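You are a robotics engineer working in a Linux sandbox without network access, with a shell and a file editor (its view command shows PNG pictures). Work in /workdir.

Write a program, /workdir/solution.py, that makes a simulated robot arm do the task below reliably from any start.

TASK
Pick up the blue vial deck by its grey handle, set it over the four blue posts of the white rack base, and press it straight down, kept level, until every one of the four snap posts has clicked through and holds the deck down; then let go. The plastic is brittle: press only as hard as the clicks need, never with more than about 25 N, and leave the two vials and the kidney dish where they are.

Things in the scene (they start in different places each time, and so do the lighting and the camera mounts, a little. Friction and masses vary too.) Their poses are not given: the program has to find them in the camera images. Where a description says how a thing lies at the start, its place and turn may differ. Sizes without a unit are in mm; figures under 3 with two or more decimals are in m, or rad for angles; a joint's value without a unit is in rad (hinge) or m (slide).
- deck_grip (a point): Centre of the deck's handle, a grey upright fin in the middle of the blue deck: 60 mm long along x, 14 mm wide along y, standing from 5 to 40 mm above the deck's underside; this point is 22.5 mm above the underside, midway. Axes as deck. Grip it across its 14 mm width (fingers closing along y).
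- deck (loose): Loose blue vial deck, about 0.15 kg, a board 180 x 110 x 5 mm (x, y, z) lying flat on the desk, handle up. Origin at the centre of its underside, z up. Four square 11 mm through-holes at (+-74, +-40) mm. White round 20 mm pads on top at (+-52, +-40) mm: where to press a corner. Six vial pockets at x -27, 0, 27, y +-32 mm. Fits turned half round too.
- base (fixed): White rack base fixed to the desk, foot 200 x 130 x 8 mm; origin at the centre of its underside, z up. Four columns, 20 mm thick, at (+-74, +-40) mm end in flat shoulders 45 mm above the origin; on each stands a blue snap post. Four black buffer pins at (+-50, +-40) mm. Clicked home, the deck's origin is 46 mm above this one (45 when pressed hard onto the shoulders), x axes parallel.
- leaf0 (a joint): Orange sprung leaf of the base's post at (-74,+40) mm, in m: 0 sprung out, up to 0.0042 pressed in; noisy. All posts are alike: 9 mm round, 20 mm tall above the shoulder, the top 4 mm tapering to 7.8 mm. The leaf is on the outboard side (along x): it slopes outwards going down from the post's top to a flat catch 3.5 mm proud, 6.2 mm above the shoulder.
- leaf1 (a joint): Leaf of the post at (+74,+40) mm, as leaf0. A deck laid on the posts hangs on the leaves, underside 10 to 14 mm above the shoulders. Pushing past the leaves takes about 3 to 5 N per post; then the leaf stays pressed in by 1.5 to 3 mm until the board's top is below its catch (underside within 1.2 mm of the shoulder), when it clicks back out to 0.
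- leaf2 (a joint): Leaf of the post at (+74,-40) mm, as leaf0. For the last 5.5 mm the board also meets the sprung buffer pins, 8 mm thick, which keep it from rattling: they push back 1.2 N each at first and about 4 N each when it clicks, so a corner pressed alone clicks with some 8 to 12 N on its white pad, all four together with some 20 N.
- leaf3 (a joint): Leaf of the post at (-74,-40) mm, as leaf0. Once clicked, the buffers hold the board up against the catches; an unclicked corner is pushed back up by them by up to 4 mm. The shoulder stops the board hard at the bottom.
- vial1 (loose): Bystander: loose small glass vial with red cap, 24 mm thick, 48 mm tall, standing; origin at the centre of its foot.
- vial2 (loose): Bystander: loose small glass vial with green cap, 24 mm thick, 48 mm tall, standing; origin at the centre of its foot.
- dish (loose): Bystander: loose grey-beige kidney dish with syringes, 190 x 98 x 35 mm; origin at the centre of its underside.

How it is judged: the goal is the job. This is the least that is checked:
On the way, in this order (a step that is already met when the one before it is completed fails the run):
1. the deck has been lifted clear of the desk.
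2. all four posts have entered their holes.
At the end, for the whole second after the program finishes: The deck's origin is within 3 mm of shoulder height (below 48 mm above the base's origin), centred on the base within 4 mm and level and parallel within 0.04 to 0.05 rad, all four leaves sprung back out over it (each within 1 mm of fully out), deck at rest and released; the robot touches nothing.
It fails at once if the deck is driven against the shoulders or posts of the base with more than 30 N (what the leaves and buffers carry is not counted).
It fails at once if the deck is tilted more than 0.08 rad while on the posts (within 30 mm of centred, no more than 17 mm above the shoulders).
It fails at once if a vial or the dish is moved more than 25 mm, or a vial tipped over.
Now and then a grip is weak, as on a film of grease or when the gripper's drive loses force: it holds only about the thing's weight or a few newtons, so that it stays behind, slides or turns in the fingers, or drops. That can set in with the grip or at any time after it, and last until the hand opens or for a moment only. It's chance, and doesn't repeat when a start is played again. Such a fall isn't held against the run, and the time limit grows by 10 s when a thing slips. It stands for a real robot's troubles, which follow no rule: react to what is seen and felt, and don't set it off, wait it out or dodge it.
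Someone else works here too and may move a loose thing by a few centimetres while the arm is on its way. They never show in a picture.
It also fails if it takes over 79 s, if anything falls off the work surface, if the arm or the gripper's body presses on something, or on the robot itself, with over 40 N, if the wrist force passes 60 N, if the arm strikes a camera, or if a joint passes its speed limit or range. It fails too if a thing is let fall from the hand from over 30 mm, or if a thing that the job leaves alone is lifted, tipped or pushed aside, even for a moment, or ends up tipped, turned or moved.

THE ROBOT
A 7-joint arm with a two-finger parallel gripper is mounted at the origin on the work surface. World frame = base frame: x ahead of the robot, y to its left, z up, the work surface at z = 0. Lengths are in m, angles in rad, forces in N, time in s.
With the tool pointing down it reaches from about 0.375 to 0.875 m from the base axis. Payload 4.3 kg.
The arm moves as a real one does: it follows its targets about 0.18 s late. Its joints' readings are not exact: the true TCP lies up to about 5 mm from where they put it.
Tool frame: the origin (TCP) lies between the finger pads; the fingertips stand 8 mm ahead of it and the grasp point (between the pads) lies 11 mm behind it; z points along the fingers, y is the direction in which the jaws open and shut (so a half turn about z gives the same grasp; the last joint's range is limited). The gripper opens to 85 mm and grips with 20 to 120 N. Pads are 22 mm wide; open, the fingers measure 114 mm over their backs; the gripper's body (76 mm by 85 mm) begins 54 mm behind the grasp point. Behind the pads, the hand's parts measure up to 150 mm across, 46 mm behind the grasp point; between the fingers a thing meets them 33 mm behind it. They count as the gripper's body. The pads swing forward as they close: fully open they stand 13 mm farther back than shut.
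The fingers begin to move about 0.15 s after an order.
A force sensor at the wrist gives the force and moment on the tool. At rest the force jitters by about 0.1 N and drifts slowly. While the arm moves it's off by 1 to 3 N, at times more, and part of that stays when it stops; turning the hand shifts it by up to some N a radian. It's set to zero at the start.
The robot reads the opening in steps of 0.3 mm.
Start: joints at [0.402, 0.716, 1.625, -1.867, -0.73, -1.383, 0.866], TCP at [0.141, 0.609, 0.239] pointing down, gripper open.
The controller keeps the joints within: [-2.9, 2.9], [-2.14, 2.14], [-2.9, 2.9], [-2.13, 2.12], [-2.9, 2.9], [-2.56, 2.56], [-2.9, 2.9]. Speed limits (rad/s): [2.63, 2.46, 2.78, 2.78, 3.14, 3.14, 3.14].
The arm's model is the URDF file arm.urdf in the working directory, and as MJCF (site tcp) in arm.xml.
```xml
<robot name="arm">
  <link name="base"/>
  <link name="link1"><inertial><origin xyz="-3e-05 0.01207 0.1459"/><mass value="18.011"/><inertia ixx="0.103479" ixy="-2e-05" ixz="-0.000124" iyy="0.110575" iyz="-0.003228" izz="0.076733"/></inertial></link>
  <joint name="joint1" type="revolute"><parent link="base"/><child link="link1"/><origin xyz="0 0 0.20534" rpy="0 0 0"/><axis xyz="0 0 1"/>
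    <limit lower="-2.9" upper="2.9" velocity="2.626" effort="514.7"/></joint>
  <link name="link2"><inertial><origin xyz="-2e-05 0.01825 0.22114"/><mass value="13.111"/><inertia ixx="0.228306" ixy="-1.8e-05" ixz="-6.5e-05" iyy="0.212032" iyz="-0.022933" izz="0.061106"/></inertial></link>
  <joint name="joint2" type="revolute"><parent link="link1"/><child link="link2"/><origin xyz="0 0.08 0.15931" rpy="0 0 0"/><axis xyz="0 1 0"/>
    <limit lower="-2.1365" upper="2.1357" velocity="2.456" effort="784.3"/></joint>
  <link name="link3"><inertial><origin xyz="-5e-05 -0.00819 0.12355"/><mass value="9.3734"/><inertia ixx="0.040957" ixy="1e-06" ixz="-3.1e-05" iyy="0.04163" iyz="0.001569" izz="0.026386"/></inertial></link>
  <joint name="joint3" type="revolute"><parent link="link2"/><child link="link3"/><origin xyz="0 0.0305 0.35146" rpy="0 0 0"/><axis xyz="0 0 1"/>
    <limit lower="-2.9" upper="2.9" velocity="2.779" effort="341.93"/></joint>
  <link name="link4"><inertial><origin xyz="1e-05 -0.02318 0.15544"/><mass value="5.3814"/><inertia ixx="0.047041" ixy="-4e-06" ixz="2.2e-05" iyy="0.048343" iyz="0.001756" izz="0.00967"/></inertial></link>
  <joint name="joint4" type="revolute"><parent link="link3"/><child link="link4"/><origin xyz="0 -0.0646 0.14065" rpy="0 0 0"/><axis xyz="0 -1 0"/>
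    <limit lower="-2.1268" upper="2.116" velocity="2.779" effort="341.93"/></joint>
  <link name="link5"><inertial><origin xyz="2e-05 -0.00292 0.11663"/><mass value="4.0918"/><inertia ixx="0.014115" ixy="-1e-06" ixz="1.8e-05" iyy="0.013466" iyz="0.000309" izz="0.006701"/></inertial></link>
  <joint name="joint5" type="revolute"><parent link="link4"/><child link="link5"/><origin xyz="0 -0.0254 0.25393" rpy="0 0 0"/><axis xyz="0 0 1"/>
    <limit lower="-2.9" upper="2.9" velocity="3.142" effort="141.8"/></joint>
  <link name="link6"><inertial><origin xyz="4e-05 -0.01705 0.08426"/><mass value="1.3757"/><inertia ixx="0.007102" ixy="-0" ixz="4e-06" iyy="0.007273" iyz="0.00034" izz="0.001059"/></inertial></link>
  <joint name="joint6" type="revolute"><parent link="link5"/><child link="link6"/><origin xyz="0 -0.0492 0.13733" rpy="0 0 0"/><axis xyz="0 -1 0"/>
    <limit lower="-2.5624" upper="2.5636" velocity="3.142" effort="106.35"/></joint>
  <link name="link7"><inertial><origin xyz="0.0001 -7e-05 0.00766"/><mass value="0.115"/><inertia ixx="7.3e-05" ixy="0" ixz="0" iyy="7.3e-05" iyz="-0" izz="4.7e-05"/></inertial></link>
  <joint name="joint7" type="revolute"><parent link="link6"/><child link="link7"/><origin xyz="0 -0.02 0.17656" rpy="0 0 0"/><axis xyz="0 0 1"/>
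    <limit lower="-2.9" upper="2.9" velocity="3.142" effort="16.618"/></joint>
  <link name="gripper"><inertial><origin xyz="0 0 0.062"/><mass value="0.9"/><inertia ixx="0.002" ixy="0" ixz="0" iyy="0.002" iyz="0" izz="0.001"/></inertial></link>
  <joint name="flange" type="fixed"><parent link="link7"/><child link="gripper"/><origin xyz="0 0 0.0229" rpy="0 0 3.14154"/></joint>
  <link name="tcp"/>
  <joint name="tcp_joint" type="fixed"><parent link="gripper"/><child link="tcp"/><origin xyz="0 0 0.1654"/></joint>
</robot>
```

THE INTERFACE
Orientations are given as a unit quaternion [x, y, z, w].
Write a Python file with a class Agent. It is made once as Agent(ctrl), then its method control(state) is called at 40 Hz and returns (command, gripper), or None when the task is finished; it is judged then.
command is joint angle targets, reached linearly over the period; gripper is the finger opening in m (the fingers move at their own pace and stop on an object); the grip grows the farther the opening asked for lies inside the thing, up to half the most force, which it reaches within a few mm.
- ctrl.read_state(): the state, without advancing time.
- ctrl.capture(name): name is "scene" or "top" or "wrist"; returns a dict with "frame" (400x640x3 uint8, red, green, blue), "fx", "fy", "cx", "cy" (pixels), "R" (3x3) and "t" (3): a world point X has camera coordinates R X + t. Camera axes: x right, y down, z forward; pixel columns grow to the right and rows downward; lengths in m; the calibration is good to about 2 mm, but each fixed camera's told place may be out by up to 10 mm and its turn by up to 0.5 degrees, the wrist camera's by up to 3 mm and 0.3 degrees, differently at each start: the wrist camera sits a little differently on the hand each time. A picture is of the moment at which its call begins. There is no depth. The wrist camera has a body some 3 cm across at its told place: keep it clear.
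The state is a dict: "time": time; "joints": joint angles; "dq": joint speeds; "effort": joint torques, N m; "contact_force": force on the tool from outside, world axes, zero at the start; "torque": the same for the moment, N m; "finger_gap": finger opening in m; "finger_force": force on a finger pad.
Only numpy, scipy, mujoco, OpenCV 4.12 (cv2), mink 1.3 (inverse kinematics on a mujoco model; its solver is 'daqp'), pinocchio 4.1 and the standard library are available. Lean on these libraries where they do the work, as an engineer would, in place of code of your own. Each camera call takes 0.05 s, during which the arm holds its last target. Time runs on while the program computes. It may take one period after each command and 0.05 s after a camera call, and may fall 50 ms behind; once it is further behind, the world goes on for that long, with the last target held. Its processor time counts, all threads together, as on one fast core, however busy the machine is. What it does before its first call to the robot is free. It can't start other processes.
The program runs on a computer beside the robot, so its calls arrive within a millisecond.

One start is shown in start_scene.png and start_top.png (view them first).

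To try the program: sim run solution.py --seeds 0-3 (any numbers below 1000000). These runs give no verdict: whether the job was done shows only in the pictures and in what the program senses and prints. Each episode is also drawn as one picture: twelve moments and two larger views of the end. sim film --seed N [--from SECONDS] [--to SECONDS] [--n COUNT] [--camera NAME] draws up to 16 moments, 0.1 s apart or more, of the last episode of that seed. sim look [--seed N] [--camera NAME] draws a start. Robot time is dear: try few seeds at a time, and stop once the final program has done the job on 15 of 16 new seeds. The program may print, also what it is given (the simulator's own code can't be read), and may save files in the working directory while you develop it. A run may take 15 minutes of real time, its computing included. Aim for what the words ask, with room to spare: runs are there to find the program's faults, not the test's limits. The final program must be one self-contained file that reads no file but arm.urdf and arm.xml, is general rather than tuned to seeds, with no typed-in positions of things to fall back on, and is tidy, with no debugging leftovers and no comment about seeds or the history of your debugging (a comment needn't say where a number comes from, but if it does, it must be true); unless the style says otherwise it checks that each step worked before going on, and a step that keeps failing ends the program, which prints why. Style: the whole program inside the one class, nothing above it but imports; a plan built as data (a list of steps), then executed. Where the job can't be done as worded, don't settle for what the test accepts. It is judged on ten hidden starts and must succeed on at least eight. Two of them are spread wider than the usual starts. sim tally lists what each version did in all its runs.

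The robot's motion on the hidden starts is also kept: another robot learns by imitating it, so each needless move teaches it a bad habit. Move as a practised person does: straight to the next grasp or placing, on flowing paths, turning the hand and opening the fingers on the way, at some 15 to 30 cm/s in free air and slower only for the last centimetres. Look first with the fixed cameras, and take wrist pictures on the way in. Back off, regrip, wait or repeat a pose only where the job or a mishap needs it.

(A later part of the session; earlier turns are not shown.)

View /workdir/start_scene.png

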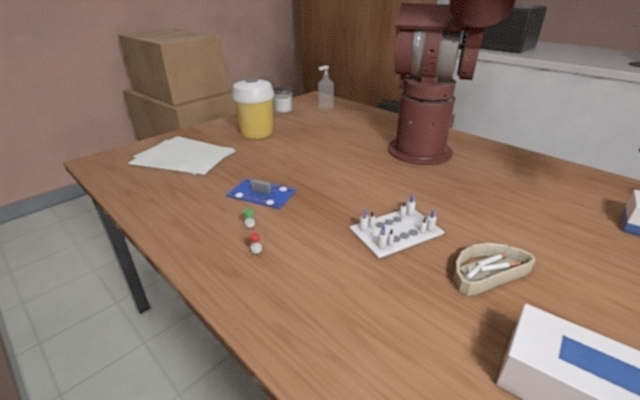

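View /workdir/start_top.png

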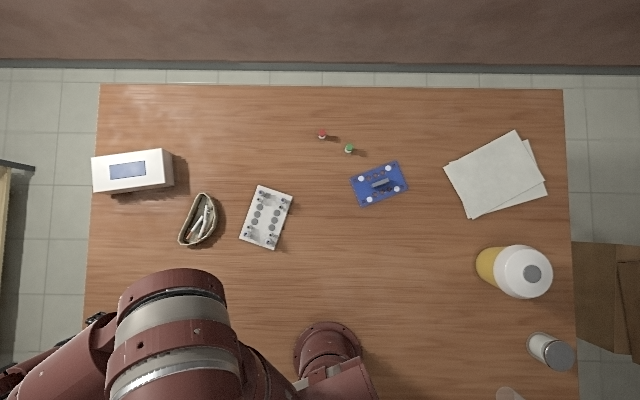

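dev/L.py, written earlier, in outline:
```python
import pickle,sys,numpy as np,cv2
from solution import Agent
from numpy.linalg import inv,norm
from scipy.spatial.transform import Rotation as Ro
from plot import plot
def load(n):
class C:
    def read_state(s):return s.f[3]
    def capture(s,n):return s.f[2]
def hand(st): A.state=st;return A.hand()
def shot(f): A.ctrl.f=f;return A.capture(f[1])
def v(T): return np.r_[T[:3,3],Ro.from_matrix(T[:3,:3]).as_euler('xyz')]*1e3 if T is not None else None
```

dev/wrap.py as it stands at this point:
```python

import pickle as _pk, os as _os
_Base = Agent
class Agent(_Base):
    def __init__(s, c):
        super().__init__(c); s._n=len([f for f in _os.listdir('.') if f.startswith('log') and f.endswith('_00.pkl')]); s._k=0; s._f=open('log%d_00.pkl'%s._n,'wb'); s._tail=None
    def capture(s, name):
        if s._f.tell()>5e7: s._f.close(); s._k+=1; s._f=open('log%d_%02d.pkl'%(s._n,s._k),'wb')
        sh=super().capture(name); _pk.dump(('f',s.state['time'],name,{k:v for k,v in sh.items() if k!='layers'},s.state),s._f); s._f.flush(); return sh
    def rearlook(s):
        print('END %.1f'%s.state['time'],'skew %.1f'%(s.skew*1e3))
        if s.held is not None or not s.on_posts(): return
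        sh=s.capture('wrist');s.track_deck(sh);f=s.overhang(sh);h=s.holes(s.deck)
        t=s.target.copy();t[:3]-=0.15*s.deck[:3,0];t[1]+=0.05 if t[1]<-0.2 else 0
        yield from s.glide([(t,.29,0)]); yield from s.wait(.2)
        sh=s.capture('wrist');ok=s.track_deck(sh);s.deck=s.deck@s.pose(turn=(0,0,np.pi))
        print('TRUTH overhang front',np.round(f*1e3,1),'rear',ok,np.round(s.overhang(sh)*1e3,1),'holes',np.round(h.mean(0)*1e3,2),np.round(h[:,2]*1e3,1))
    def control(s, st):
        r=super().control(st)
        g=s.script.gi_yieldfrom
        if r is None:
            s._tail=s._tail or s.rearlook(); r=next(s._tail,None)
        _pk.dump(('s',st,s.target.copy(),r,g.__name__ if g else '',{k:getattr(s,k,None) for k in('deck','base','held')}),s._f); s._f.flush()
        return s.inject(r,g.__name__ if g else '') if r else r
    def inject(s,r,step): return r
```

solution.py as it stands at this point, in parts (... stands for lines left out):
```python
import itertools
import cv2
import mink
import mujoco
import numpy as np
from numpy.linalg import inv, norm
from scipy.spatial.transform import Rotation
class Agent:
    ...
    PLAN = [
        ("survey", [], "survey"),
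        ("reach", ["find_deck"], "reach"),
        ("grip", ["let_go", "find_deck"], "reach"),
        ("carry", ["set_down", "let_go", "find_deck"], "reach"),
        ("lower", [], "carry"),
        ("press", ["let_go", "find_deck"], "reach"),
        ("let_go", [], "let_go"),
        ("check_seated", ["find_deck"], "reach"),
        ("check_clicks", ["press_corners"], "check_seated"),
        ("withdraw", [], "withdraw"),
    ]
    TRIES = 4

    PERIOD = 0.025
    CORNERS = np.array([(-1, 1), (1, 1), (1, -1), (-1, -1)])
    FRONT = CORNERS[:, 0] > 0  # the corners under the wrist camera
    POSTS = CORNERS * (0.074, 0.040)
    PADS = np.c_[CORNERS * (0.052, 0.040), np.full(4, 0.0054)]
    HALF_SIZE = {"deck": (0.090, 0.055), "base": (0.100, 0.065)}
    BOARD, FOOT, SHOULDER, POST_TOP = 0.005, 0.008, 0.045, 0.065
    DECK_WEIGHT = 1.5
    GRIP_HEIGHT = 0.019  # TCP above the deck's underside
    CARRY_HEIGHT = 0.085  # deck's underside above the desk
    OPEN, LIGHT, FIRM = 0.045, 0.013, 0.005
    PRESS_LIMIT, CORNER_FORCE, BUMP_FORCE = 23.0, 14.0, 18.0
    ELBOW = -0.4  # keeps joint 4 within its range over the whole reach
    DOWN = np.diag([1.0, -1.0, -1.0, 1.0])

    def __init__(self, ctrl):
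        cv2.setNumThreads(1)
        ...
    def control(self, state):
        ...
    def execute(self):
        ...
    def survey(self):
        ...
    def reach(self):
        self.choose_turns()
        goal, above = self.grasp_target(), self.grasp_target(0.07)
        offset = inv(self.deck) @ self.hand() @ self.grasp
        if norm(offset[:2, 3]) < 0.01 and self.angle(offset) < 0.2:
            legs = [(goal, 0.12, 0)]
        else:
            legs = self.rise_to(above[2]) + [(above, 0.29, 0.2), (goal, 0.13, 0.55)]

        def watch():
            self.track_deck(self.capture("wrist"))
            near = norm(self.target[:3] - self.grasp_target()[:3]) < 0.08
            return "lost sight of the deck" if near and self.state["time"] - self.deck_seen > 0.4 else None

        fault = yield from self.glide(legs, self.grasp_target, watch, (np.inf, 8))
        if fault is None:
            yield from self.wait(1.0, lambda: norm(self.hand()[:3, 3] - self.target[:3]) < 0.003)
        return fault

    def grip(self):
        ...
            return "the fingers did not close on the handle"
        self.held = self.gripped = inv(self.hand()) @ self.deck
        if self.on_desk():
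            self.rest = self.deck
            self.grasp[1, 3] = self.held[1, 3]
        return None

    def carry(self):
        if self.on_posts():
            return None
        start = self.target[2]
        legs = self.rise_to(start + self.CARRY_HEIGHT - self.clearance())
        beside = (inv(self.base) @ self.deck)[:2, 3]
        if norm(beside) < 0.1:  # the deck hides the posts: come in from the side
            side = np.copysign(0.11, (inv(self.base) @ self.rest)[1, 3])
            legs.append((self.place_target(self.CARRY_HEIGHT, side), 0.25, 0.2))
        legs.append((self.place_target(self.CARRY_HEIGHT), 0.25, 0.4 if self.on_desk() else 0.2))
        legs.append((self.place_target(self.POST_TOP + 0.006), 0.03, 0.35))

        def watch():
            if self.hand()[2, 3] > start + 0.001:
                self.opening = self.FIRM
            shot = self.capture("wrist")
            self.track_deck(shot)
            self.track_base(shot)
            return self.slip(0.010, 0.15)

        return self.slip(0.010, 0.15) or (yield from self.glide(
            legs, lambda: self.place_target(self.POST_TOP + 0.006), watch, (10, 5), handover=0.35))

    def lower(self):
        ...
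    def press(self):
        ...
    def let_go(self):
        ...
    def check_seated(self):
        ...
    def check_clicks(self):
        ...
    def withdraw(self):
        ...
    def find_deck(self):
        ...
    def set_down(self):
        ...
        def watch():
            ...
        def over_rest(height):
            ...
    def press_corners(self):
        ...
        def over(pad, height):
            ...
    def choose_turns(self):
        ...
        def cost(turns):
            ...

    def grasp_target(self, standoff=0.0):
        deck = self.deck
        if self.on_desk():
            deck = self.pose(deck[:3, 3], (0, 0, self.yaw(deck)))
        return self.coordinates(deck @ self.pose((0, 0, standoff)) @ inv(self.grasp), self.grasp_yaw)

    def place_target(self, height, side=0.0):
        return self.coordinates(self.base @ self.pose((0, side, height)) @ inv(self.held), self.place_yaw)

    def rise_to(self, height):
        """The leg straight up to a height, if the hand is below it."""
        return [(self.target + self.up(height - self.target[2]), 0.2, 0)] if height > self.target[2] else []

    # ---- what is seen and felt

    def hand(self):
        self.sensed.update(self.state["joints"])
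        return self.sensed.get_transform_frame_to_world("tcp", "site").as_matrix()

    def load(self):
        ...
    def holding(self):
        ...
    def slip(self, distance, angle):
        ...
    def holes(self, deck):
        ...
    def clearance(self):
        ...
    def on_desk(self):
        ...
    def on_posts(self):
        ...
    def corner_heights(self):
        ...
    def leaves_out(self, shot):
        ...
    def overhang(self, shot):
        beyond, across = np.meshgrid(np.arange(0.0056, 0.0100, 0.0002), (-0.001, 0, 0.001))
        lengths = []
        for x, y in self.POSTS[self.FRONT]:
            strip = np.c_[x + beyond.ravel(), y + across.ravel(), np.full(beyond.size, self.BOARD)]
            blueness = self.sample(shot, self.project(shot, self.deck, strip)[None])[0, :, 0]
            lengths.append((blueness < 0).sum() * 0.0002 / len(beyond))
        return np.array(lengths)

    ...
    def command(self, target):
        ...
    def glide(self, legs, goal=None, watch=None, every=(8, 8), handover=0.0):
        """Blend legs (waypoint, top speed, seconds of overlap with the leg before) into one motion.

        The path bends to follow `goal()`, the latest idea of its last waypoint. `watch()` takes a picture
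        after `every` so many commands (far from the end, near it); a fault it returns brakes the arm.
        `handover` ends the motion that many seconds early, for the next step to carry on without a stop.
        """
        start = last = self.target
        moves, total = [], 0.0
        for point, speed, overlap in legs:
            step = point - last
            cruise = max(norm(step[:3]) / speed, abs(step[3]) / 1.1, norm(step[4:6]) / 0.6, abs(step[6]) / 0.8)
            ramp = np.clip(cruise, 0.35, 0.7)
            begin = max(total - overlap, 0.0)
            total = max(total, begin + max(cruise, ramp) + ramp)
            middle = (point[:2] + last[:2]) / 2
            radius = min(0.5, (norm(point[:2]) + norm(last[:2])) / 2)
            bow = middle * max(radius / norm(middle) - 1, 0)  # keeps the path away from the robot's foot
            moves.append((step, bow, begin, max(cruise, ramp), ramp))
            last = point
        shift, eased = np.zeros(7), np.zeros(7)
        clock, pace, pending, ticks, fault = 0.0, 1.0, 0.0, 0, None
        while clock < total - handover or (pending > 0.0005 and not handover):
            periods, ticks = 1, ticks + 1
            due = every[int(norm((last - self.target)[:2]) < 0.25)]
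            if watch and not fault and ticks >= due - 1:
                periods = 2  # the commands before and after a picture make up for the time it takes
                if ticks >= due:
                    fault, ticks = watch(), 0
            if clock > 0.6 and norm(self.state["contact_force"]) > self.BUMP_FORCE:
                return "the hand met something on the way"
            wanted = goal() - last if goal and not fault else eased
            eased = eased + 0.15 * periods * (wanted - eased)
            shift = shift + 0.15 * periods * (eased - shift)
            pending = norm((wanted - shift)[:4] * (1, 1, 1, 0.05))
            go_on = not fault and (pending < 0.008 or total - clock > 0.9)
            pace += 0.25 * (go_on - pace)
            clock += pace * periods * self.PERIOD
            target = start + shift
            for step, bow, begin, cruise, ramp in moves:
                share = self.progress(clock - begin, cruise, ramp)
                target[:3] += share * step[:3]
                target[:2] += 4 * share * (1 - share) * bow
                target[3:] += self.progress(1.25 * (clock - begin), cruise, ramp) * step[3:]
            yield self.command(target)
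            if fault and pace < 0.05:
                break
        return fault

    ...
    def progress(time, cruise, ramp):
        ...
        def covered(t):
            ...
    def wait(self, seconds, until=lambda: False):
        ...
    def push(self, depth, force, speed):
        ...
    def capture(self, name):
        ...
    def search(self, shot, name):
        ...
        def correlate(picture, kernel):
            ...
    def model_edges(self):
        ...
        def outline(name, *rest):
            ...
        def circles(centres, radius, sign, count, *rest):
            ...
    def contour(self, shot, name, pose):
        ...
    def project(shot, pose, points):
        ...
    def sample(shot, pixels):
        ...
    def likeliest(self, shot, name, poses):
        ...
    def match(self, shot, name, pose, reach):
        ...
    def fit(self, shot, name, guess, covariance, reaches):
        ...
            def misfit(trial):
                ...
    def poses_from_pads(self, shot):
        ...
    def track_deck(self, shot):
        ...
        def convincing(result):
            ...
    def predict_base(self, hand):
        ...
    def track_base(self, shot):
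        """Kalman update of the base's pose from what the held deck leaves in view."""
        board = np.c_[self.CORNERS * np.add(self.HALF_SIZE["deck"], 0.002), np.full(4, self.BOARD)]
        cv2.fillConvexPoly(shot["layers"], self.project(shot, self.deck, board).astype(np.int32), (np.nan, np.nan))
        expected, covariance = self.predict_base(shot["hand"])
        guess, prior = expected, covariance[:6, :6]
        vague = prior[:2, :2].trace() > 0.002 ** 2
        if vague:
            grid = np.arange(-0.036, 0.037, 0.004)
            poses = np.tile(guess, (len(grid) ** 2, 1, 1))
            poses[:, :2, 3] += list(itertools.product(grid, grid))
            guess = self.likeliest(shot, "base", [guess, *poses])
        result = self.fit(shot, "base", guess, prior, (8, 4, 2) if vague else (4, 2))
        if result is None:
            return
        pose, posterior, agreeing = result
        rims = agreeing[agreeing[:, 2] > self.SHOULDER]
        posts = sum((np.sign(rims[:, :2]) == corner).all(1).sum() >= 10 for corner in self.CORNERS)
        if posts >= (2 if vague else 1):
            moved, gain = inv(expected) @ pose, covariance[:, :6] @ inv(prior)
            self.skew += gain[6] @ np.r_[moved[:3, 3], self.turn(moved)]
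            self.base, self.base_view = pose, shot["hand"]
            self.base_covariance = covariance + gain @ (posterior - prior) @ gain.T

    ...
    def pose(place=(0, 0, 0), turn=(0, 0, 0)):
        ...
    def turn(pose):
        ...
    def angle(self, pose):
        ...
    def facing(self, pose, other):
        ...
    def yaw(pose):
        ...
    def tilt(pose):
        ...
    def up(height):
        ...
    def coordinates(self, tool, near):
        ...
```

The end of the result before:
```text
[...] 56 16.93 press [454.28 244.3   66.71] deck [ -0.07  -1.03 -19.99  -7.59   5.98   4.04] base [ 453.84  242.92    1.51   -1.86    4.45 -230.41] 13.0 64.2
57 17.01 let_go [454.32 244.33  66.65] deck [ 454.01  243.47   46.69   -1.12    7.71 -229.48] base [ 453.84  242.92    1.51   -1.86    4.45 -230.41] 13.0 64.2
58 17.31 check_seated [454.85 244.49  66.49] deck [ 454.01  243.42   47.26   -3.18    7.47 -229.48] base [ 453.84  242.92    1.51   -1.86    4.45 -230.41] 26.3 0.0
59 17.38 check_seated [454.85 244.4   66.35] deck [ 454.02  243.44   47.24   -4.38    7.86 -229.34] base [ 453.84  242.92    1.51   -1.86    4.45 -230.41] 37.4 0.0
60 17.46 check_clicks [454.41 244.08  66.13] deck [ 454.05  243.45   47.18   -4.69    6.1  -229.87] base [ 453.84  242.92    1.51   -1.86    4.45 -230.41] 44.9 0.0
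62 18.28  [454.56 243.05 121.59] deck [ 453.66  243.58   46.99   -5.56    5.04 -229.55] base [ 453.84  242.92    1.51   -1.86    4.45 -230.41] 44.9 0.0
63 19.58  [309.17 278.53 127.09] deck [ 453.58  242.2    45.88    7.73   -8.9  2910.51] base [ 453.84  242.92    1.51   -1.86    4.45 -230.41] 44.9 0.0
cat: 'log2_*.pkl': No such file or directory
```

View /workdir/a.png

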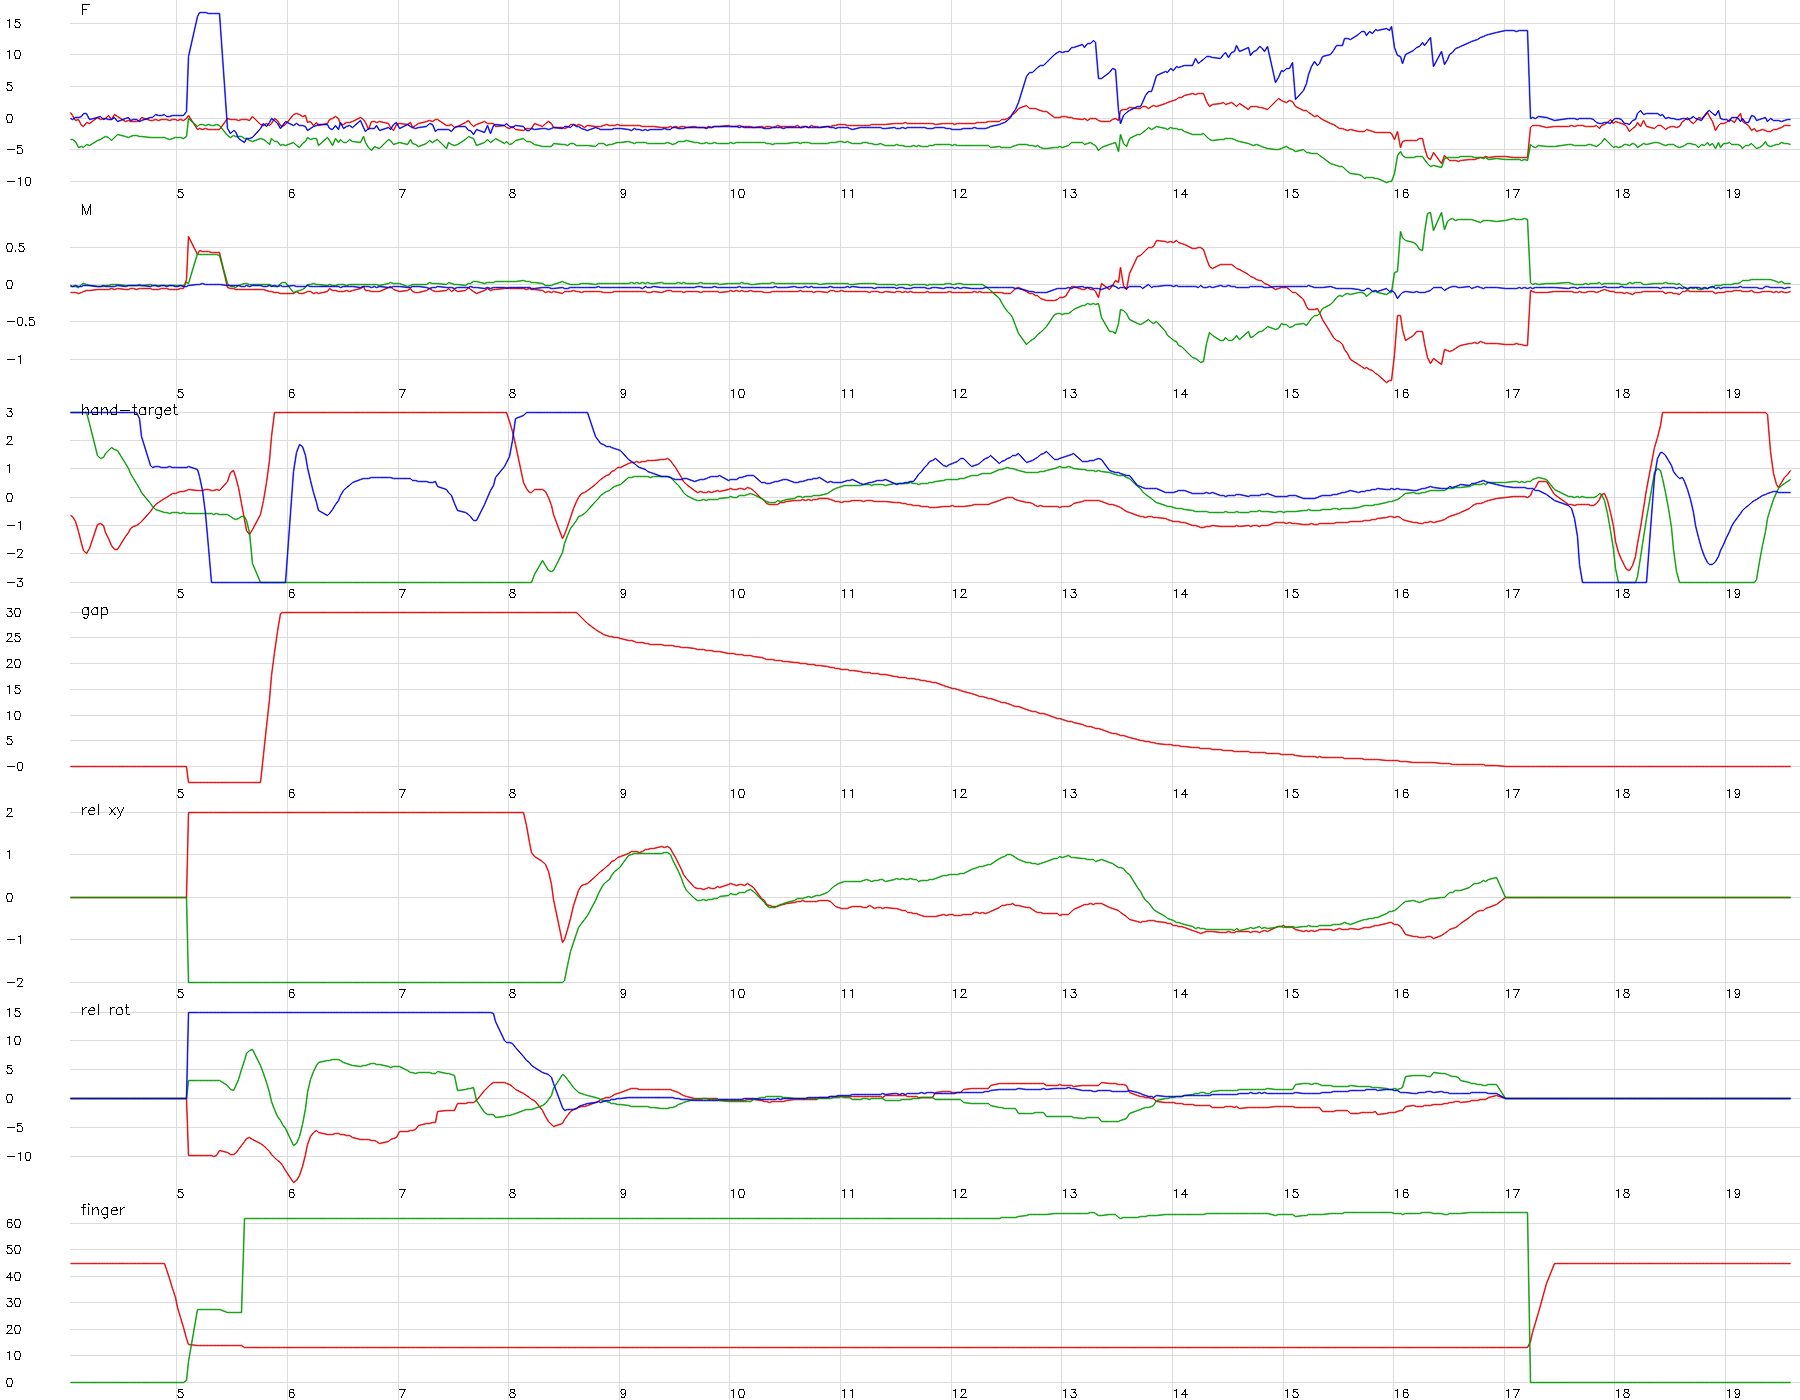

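```bash
cd /workdir; mv dev/L7.pkl dev/Lx.pkl; mv dev/L8.pkl dev/L7.pkl; ls -la dev/L*
python3 - <<'E'
s=open('dev/wrap.py').read()
s=s.replace("s._n=len([f for f in _os.listdir('.') if f.startswith('log') and f.endswith('_00.pkl')]);","s._n=int.from_bytes(_os.urandom(3),'big'); print('LOG',s._n);")
open('dev/wrap.py','w').write(s)
E
cat > dev/run.sh <<'E'
#!/bin/bash
cd /workdir; rm -f log*.pkl; cat solution.py dev/wrap.py $2 > dev/logged.py
sim run dev/logged.py --seeds $1 > dev/out.txt; grep -v "LOG\|printed:" dev/out.txt
awk '/^seed [0-9]+:/{s=$2+0} /LOG/{print s,$2}' dev/out.txt | while read s n; do cat log${n}_*.pkl > dev/L$s.pkl; done; rm -f log*.pkl
E
python3 - <<'E'
import sys;sys.path.insert(0,'dev')
from L import *
S,F=load('x');print(len(S),len(F), v(S[-1][4]['base']) if S else '')
S,F=load(7);sheet(F,[61,62,63,21],'b.png',2,None,1.5)
E
sim film --seed 8 --from 5 --to 9.5 --n 12 --camera wrist;sim film --seed 9 --from 19.3 --to 20.4 --n 1 --camera wrist
```

View /workdir/b.png

View /workdir/pics/film_7_8.png

View /workdir/pics/film_7_9.png

```text
-rw-r--r-- 1 agent agent     2182 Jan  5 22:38 dev/L.py
-rw-r--r-- 1 agent agent 67108864 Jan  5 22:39 dev/L2.pkl
-rw-r--r-- 1 agent agent 50046348 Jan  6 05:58 dev/L7.pkl
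-rw-r--r-- 1 agent agent        0 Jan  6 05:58 dev/L9.pkl
-rw-r--r-- 1 agent agent 50569882 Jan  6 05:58 dev/Lx.pkl
80 1 [ 520.   -200.      0.      0.      0.    196.35]
picture: /workdir/pics/part_0_8.png
picture: /workdir/pics/part_1_9.png
```

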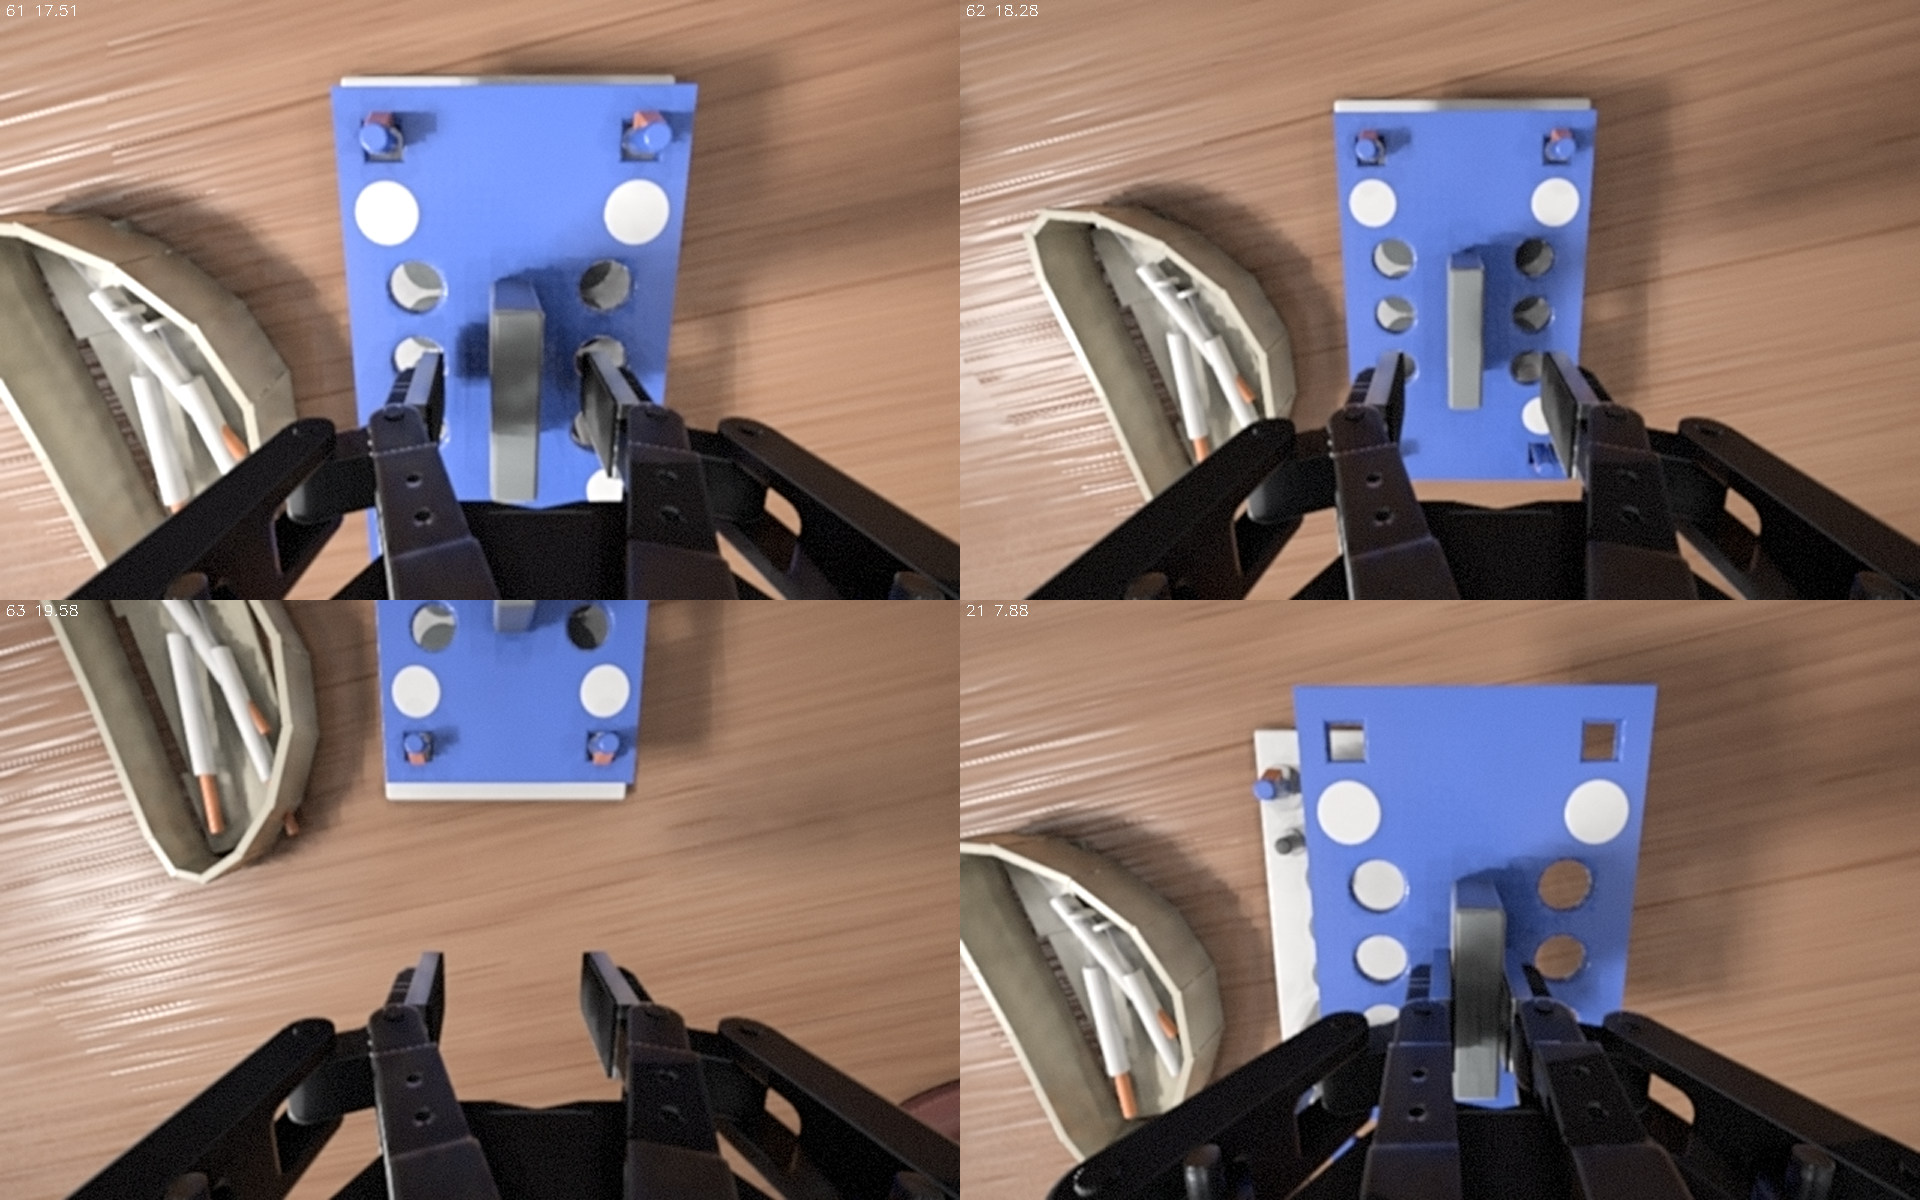

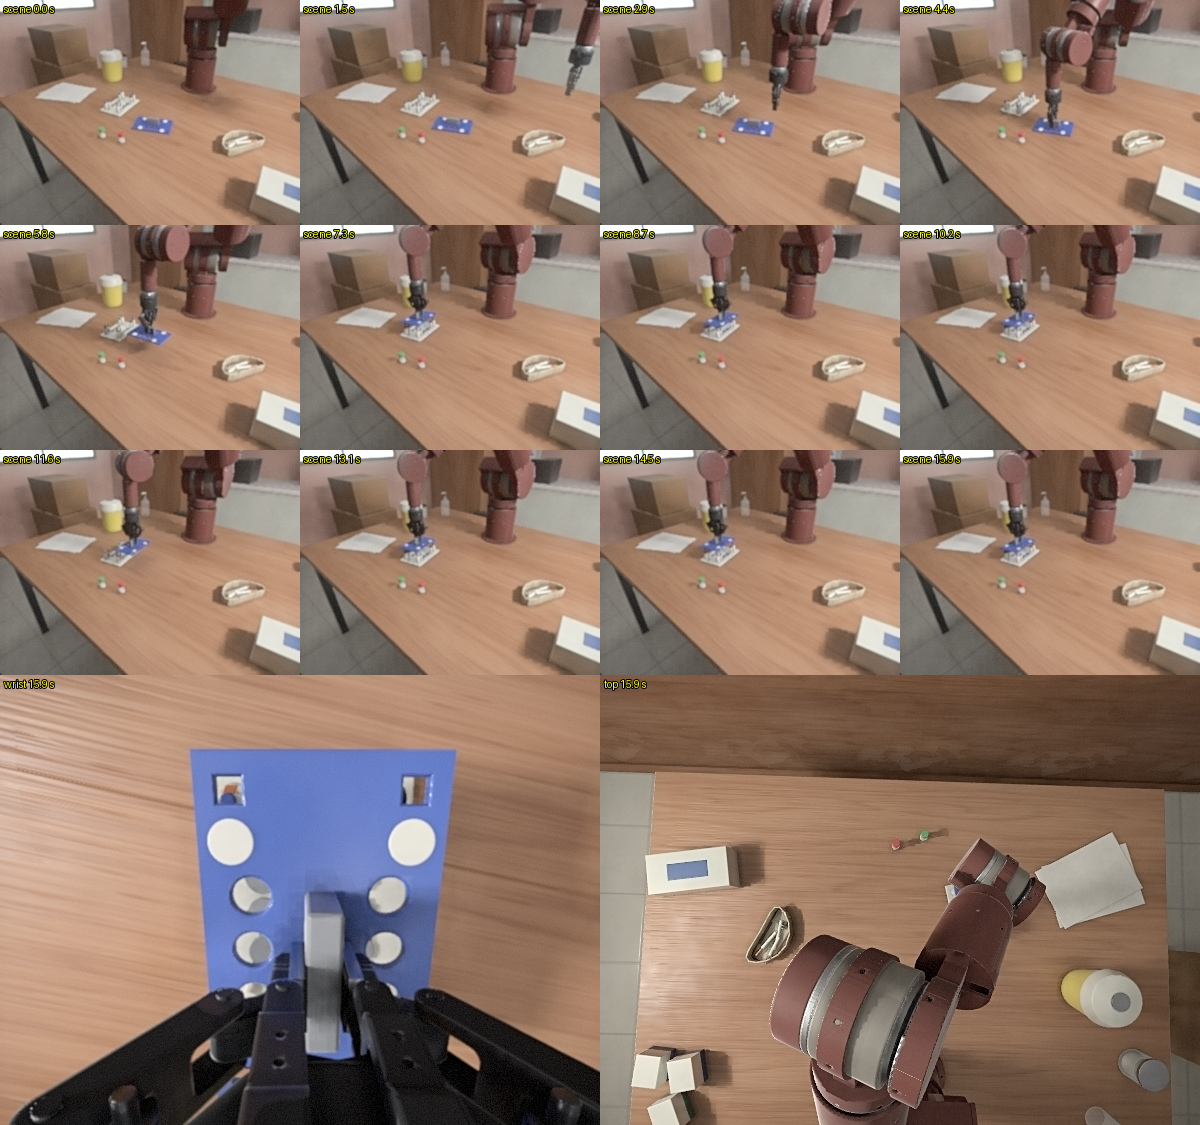

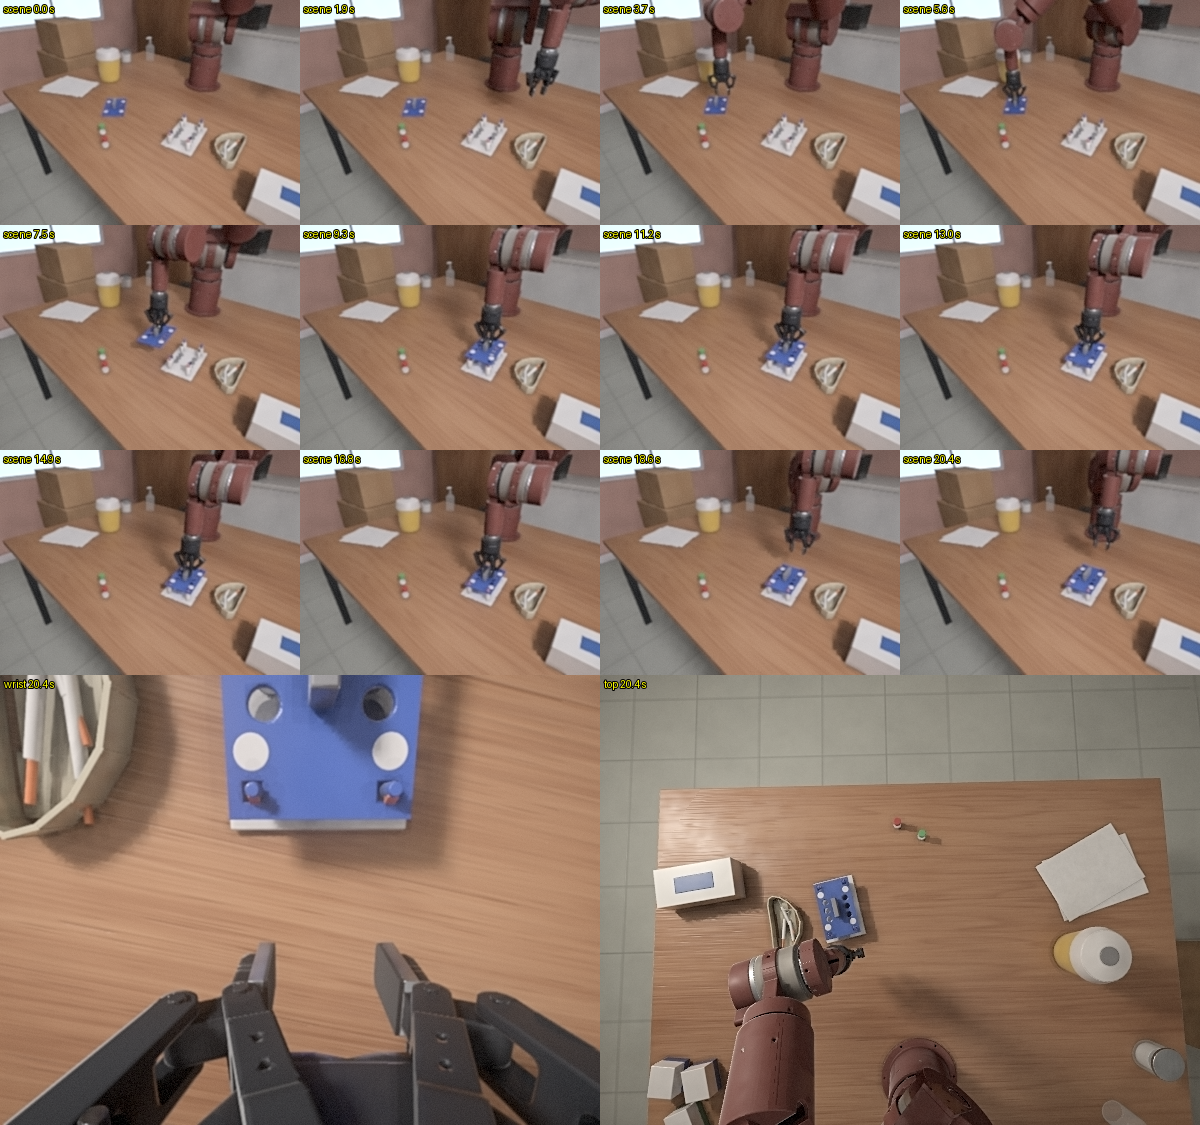

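```bash
cd /workdir; python3 - <<'E'
s=open('solution.py').read()
def rep(a,b):
    global s
    assert s.count(a)==1,(a,s.count(a)); s=s.replace(a,b)
rep('''        for point, speed, overlap in legs:
''','''        for point, speed, overlap, *bow in legs:
''')
rep('''            middle = (point[:2] + last[:2]) / 2
            radius = min(0.5, (norm(point[:2]) + norm(last[:2])) / 2)
            bow = middle * max(radius / norm(middle) - 1, 0)  # keeps the path away from the robot's foot
            moves.append((step, bow, begin,''','''            moves.append((step, sum(bow), begin,''')
rep('''Blend legs (waypoint, top speed, seconds of overlap with the leg before) into one motion.''','''Blend legs (waypoint, top speed, seconds of overlap with the leg before[, bow]) into one motion.''')
rep('''[(above, 0.29, 0.2), (goal, 0.13, 0.55)]''','''[(above, 0.29, 0.2, self.bow(above, 0.5)), (goal, 0.13, 0.55)]''')
rep('''    # ---- what is seen''','''    def bow(self, end, radius, wish=0.0):
        """Sideways offset of the middle of a leg: the one wished for, but a radius clear of the robot's axis."""
        middle = (self.target[:2] + end[:2]) / 2
        radius = min(radius, (norm(self.target[:2]) + norm(end[:2])) / 2)
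        return (middle + wish) * max(radius / norm(middle + wish), 1) - middle

    # ---- what is seen''')
rep('''        if norm(beside) < 0.1:  # the deck hides the posts: come in from the side
            side = np.copysign(0.11, (inv(self.base) @ self.rest)[1, 3])
            legs.append((self.place_target(self.CARRY_HEIGHT, side), 0.25, 0.2))
        legs.append((self.place_target(self.CARRY_HEIGHT), 0.25, 0.4 if self.on_desk() else 0.2))
''','''        above = self.place_target(self.CARRY_HEIGHT)
        if norm(beside) < 0.1:
            side = np.copysign(0.11, (inv(self.base) @ self.rest)[1, 3])
            legs += [(self.place_target(self.CARRY_HEIGHT, (-0.02, side)), 0.22, 0.2), (above, 0.15, 0.1)]
        else:
            bow = self.bow(above, 0.41, -0.3 * max(beside[0] + 0.1 * abs(beside[1]), 0) * self.base[:2, 0])
            legs.append((above, 0.23, 0.4 if self.on_desk() else 0.2, bow))
''')
rep('''    def carry(self):
''','''    def carry(self):
        """Come in from the base's long side, where the deck and the fingers hide the least of it."""
''')
rep("height, side=0.0):","height, aside=(0, 0)):");rep("(0, side, height)","(*aside, height)")
rep('''        rims = agreeing[agreeing[:, 2] > self.SHOULDER]
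''','''        rims = agreeing[agreeing[:, 2] > self.SHOULDER]
        sides = (np.isclose(abs(agreeing[:, :2]), self.HALF_SIZE["base"]).sum(0) >= 8).sum()
''')
rep("if posts >= (2 if vague else 1):","if not vague or (posts and posts + sides >= 3):")
rep('''            blueness = self.sample(shot, self.project(shot, self.deck, strip)[None])[0, :, 0]
            lengths.append((blueness < 0).sum() * 0.0002 / len(beyond))''','''            excess, blue = self.sample(shot, self.project(shot, self.deck, strip)[None])[0].T
            blueness = (excess / (blue + 0.02)).reshape(beyond.shape).mean(0)
            lengths.append((blueness < 0.5 * blueness[-1]).sum() * 0.0002)''')
rep("np.arange(0.0056, 0.0100, 0.0002)","np.arange(0.0056, 0.0125, 0.0002)")
rep("0.045, 0.013, 0.005","0.045, 0.0134, 0.005")
open('solution.py','w').write(s)
E
cat > dev/t4.py <<'E'
from L import *
for n in sys.argv[1:]:
    S,F=load(n);D={s[0]['time']:s for s in S};A.held=None;o=[]
    for f in F:
        if f[0] in D and D[f[0]][3] in('press','check_seated'):
            A.deck=D[f[0]][4]['deck'];sh=shot(f);A.track_deck(sh);o.append(A.overhang(sh)*1e3)
    print(n,np.array(o)[-22:].T)
E
python3 dev/t4.py 2 7; dev/run.sh 8-10; python3 dev/t4.py 8 9 10; python3 dev/L.py 8 4 40 | grep carry | cut -c1-170
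```

```text
2 [[0.  0.  0.  0.  0.  1.2 1.2 1.2 1.4 1.4 4.  4.  4.  4.  4.  4.  4.  4.  4.  4.2 4.2 4.2]
 [0.  0.  0.  0.  0.  1.  1.2 1.2 1.4 1.6 4.  4.  4.  4.  4.  4.  4.  4.  4.2 4.2 4.2 4.2]]
7 [[0.  0.  0.  0.  0.  0.  0.  0.  0.  0.  0.  0.  0.  0.  0.  3.6 3.8 3.4 3.  3.  2.8 2.8]
 [0.  0.  0.  0.  0.  0.  0.  0.  0.  0.  0.  0.  0.  0.  0.  3.6 3.8 3.4 3.  3.  2.8 2.8]]
seed 8: ran (24.42 s, 0.14 s of it while the program computed)
  peaks (forces smoothed over 0.04 s; joint_speed as a share of its limit): {'wrist_N': 27.54, 'joint_speed': 0.53}; upsets: ['deck was moved 16 mm at 2.7 s']
    Pressed with 13.9 N.
    Corners sprang back by [-0.  -0.4  0.1  0.4] mm.
    14.8 s, check_clicks: 1 of the posts may not have clicked
    Corners sprang back by [ inf -0.7  0.1  0.3] mm.
    The deck is clicked home.
    END 21.8 skew -4.4
    TRUTH overhang front [4.  3.8] rear True [2.6 2.4] holes [0.04 0.41 2.14] [1.9 2.1 2.3 2.2]
seed 9: ran (25.46 s, 0.16 s of it while the program computed)
  peaks (forces smoothed over 0.04 s; joint_speed as a share of its limit): {'wrist_N': 24.48, 'joint_speed': 0.29}; upsets: ['deck was moved 22 mm at 3.4 s']
    Pressed with 15.6 N.
    Corners sprang back by [0.3 0.4 0.3 0.2] mm.
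    15.8 s, check_clicks: 1 of the posts may not have clicked
    Corners sprang back by [0.5 0.5 0.2 inf] mm.
    The deck is clicked home.
    END 22.8 skew -9.0
    TRUTH overhang front [1.6 1.6] rear True [4.2 4. ] holes [1.53 0.14 2.99] [2.9 3.6 3.1 2.4]
seed 10: ran (28.49 s, 0.14 s of it while the program computed)
  peaks (forces smoothed over 0.04 s; joint_speed as a share of its limit): {'wrist_N': 23.63, 'joint_speed': 0.37}
    Pressed with 15.7 N.
    Corners sprang back by [-0.1  0.1  0.1 -0.2] mm.
    15.0 s, check_clicks: 2 of the posts may not have clicked
    Corners sprang back by [inf 0.1 0.1 inf] mm.
    The deck is clicked home.
    END 25.7 skew -7.9
    TRUTH overhang front [2.6 2.4] rear True [3.6 3.6] holes [0.61 1.37 2.57] [2.3 2.7 2.8 2.4]
seed 8 drawn, picture: /workdir/pics/film_10_8.png
seed 9 drawn, picture: /workdir/pics/film_10_9.png
seed 10 drawn, picture: /workdir/pics/film_10_10.png
3 run
8 [[0.  0.  0.  0.  0.  0.  0.  0.  0.2 0.8 1.  1.6 1.8 1.8 2.  4.  3.8 4.  3.8]
 [0.  0.  0.  0.  0.  0.  0.  0.  0.2 0.8 1.6 1.8 4.  4.  3.8 3.8 3.8 3.8 3.8]]
9 [[0.  0.  0.  0.2 0.4 0.4 0.  0.2 0.8 1.2 1.2 1.8 1.8 2.  1.6 1.6 1.4 1.4 1.8 1.8]
 [0.  0.  0.  0.2 0.2 0.4 0.4 0.4 0.8 1.2 1.2 1.8 1.8 1.8 1.4 1.6 1.4 1.4 1.6 1.6]]
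10 [[0.  0.  0.  0.  0.  0.  0.  0.  0.  1.  1.4 1.6 3.2 3.2 3.2 3.  2.6 2.4]
 [0.  0.  0.  0.  0.  0.  0.  0.2 0.4 1.2 1.4 1.6 2.8 3.  2.8 2.8 2.4 2.2]]
10 4.64 carry [555.79  79.07  20.01] deck [ -0.14  -0.84 -19.06  -0.36  -0.14  -2.59] base [ 520.   -200.      0.      0.      0.    196.35] 13.6 15.5
11 4.92 carry [555.83  78.89  20.08] deck [ -0.15  -0.84 -19.07  -0.97  -0.22  -2.63] base [ 520.   -200.      0.      0.      0.    196.35] 13.6 15.9
12 5.22 carry [555.4   78.45  46.86] deck [ -0.18  -0.85 -19.06  -1.63   0.39  -2.36] base [ 520.   -200.      0.      0.      0.    196.35] 13.6 15.9
13 5.52 carry [556.48  78.27  99.72] deck [ -0.18  -0.86 -19.1   -2.63   0.78  -2.18] base [ 520.   -200.      0.      0.      0.    196.35] 13.0 60.2
14 5.69 carry [553.54  70.07 108.47] deck [ -0.18  -0.86 -19.16  -4.02   0.64  -2.1 ] base [ 520.   -200.      0.      0.      0.    196.35] 13.0 60.4
15 5.87 carry [538.93  45.97 107.35] deck [ -0.19  -0.85 -19.2   -5.44   0.73  -1.99] base [ 520.   -200.      0.      0.      0.    196.35] 13.0 60.4
16 6.04 carry [526.52  15.46 107.59] deck [ -0.19  -0.85 -19.24  -6.9    0.48  -1.94] base [ 520.   -200.      0.      0.      0.    196.35] 13.0 60.4
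17 6.22 carry [516.9  -15.72 108.02] deck [ -0.2   -0.84 -19.26  -7.89   0.24  -1.86] base [ 520.   -200.      0.      0.      0.    196.35] 13.0 60.4
18 6.39 carry [509.91 -46.26 108.06] deck [ -0.2   -0.83 -19.27  -9.2    0.3   -1.86] base [ 520.   -200.      0.      0.      0.    196.35] 13.0 60.4
19 6.57 carry [505.6  -76.2  108.08] deck [ -0.21  -0.83 -19.25  -9.51   0.53  -1.86] base [ 514.7  -199.35    0.36    1.75   -1.78  211.27] 13.0 60.4
20 6.74 carry [ 502.49 -105.69  108.45] deck [ -0.22  -0.83 -19.24  -9.74   0.53  -1.9 ] base [ 514.89 -199.22    0.11    2.83   -1.28  210.78] 13.0 60.4
21 6.92 carry [ 503.68 -133.48  109.03] deck [ -0.22  -0.84 -19.24 -10.41   0.67  -1.85] base [ 515.3  -198.84   -0.06    3.15   -0.23  211.27] 13.0 60.4
22 7.09 carry [ 506.66 -160.2   108.73] deck [ -0.23  -0.85 -19.23 -10.05   0.98  -1.82] base [ 515.64 -198.37    0.04    3.45    0.48  211.96] 13.0 60.4
23 7.27 carry [ 511.43 -182.89  105.99] deck [ -0.24  -0.84 -19.26 -10.09   0.56  -1.91] base [ 515.64 -198.37    0.04    3.45    0.48  211.96] 13.0 60.4
24 7.44 carry [ 514.25 -195.02  103.72] deck [ -0.24  -0.84 -19.29  -9.95   0.09  -1.92] base [ 515.64 -198.37    0.04    3.45    0.48  211.96] 13.0 60.4
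25 7.62 carry [ 515.33 -197.24  102.01] deck [ -0.23  -0.83 -19.31  -9.5   -0.63  -2.1 ] base [ 515.64 -198.37    0.04    3.45    0.48  211.96] 13.0 60.4
```

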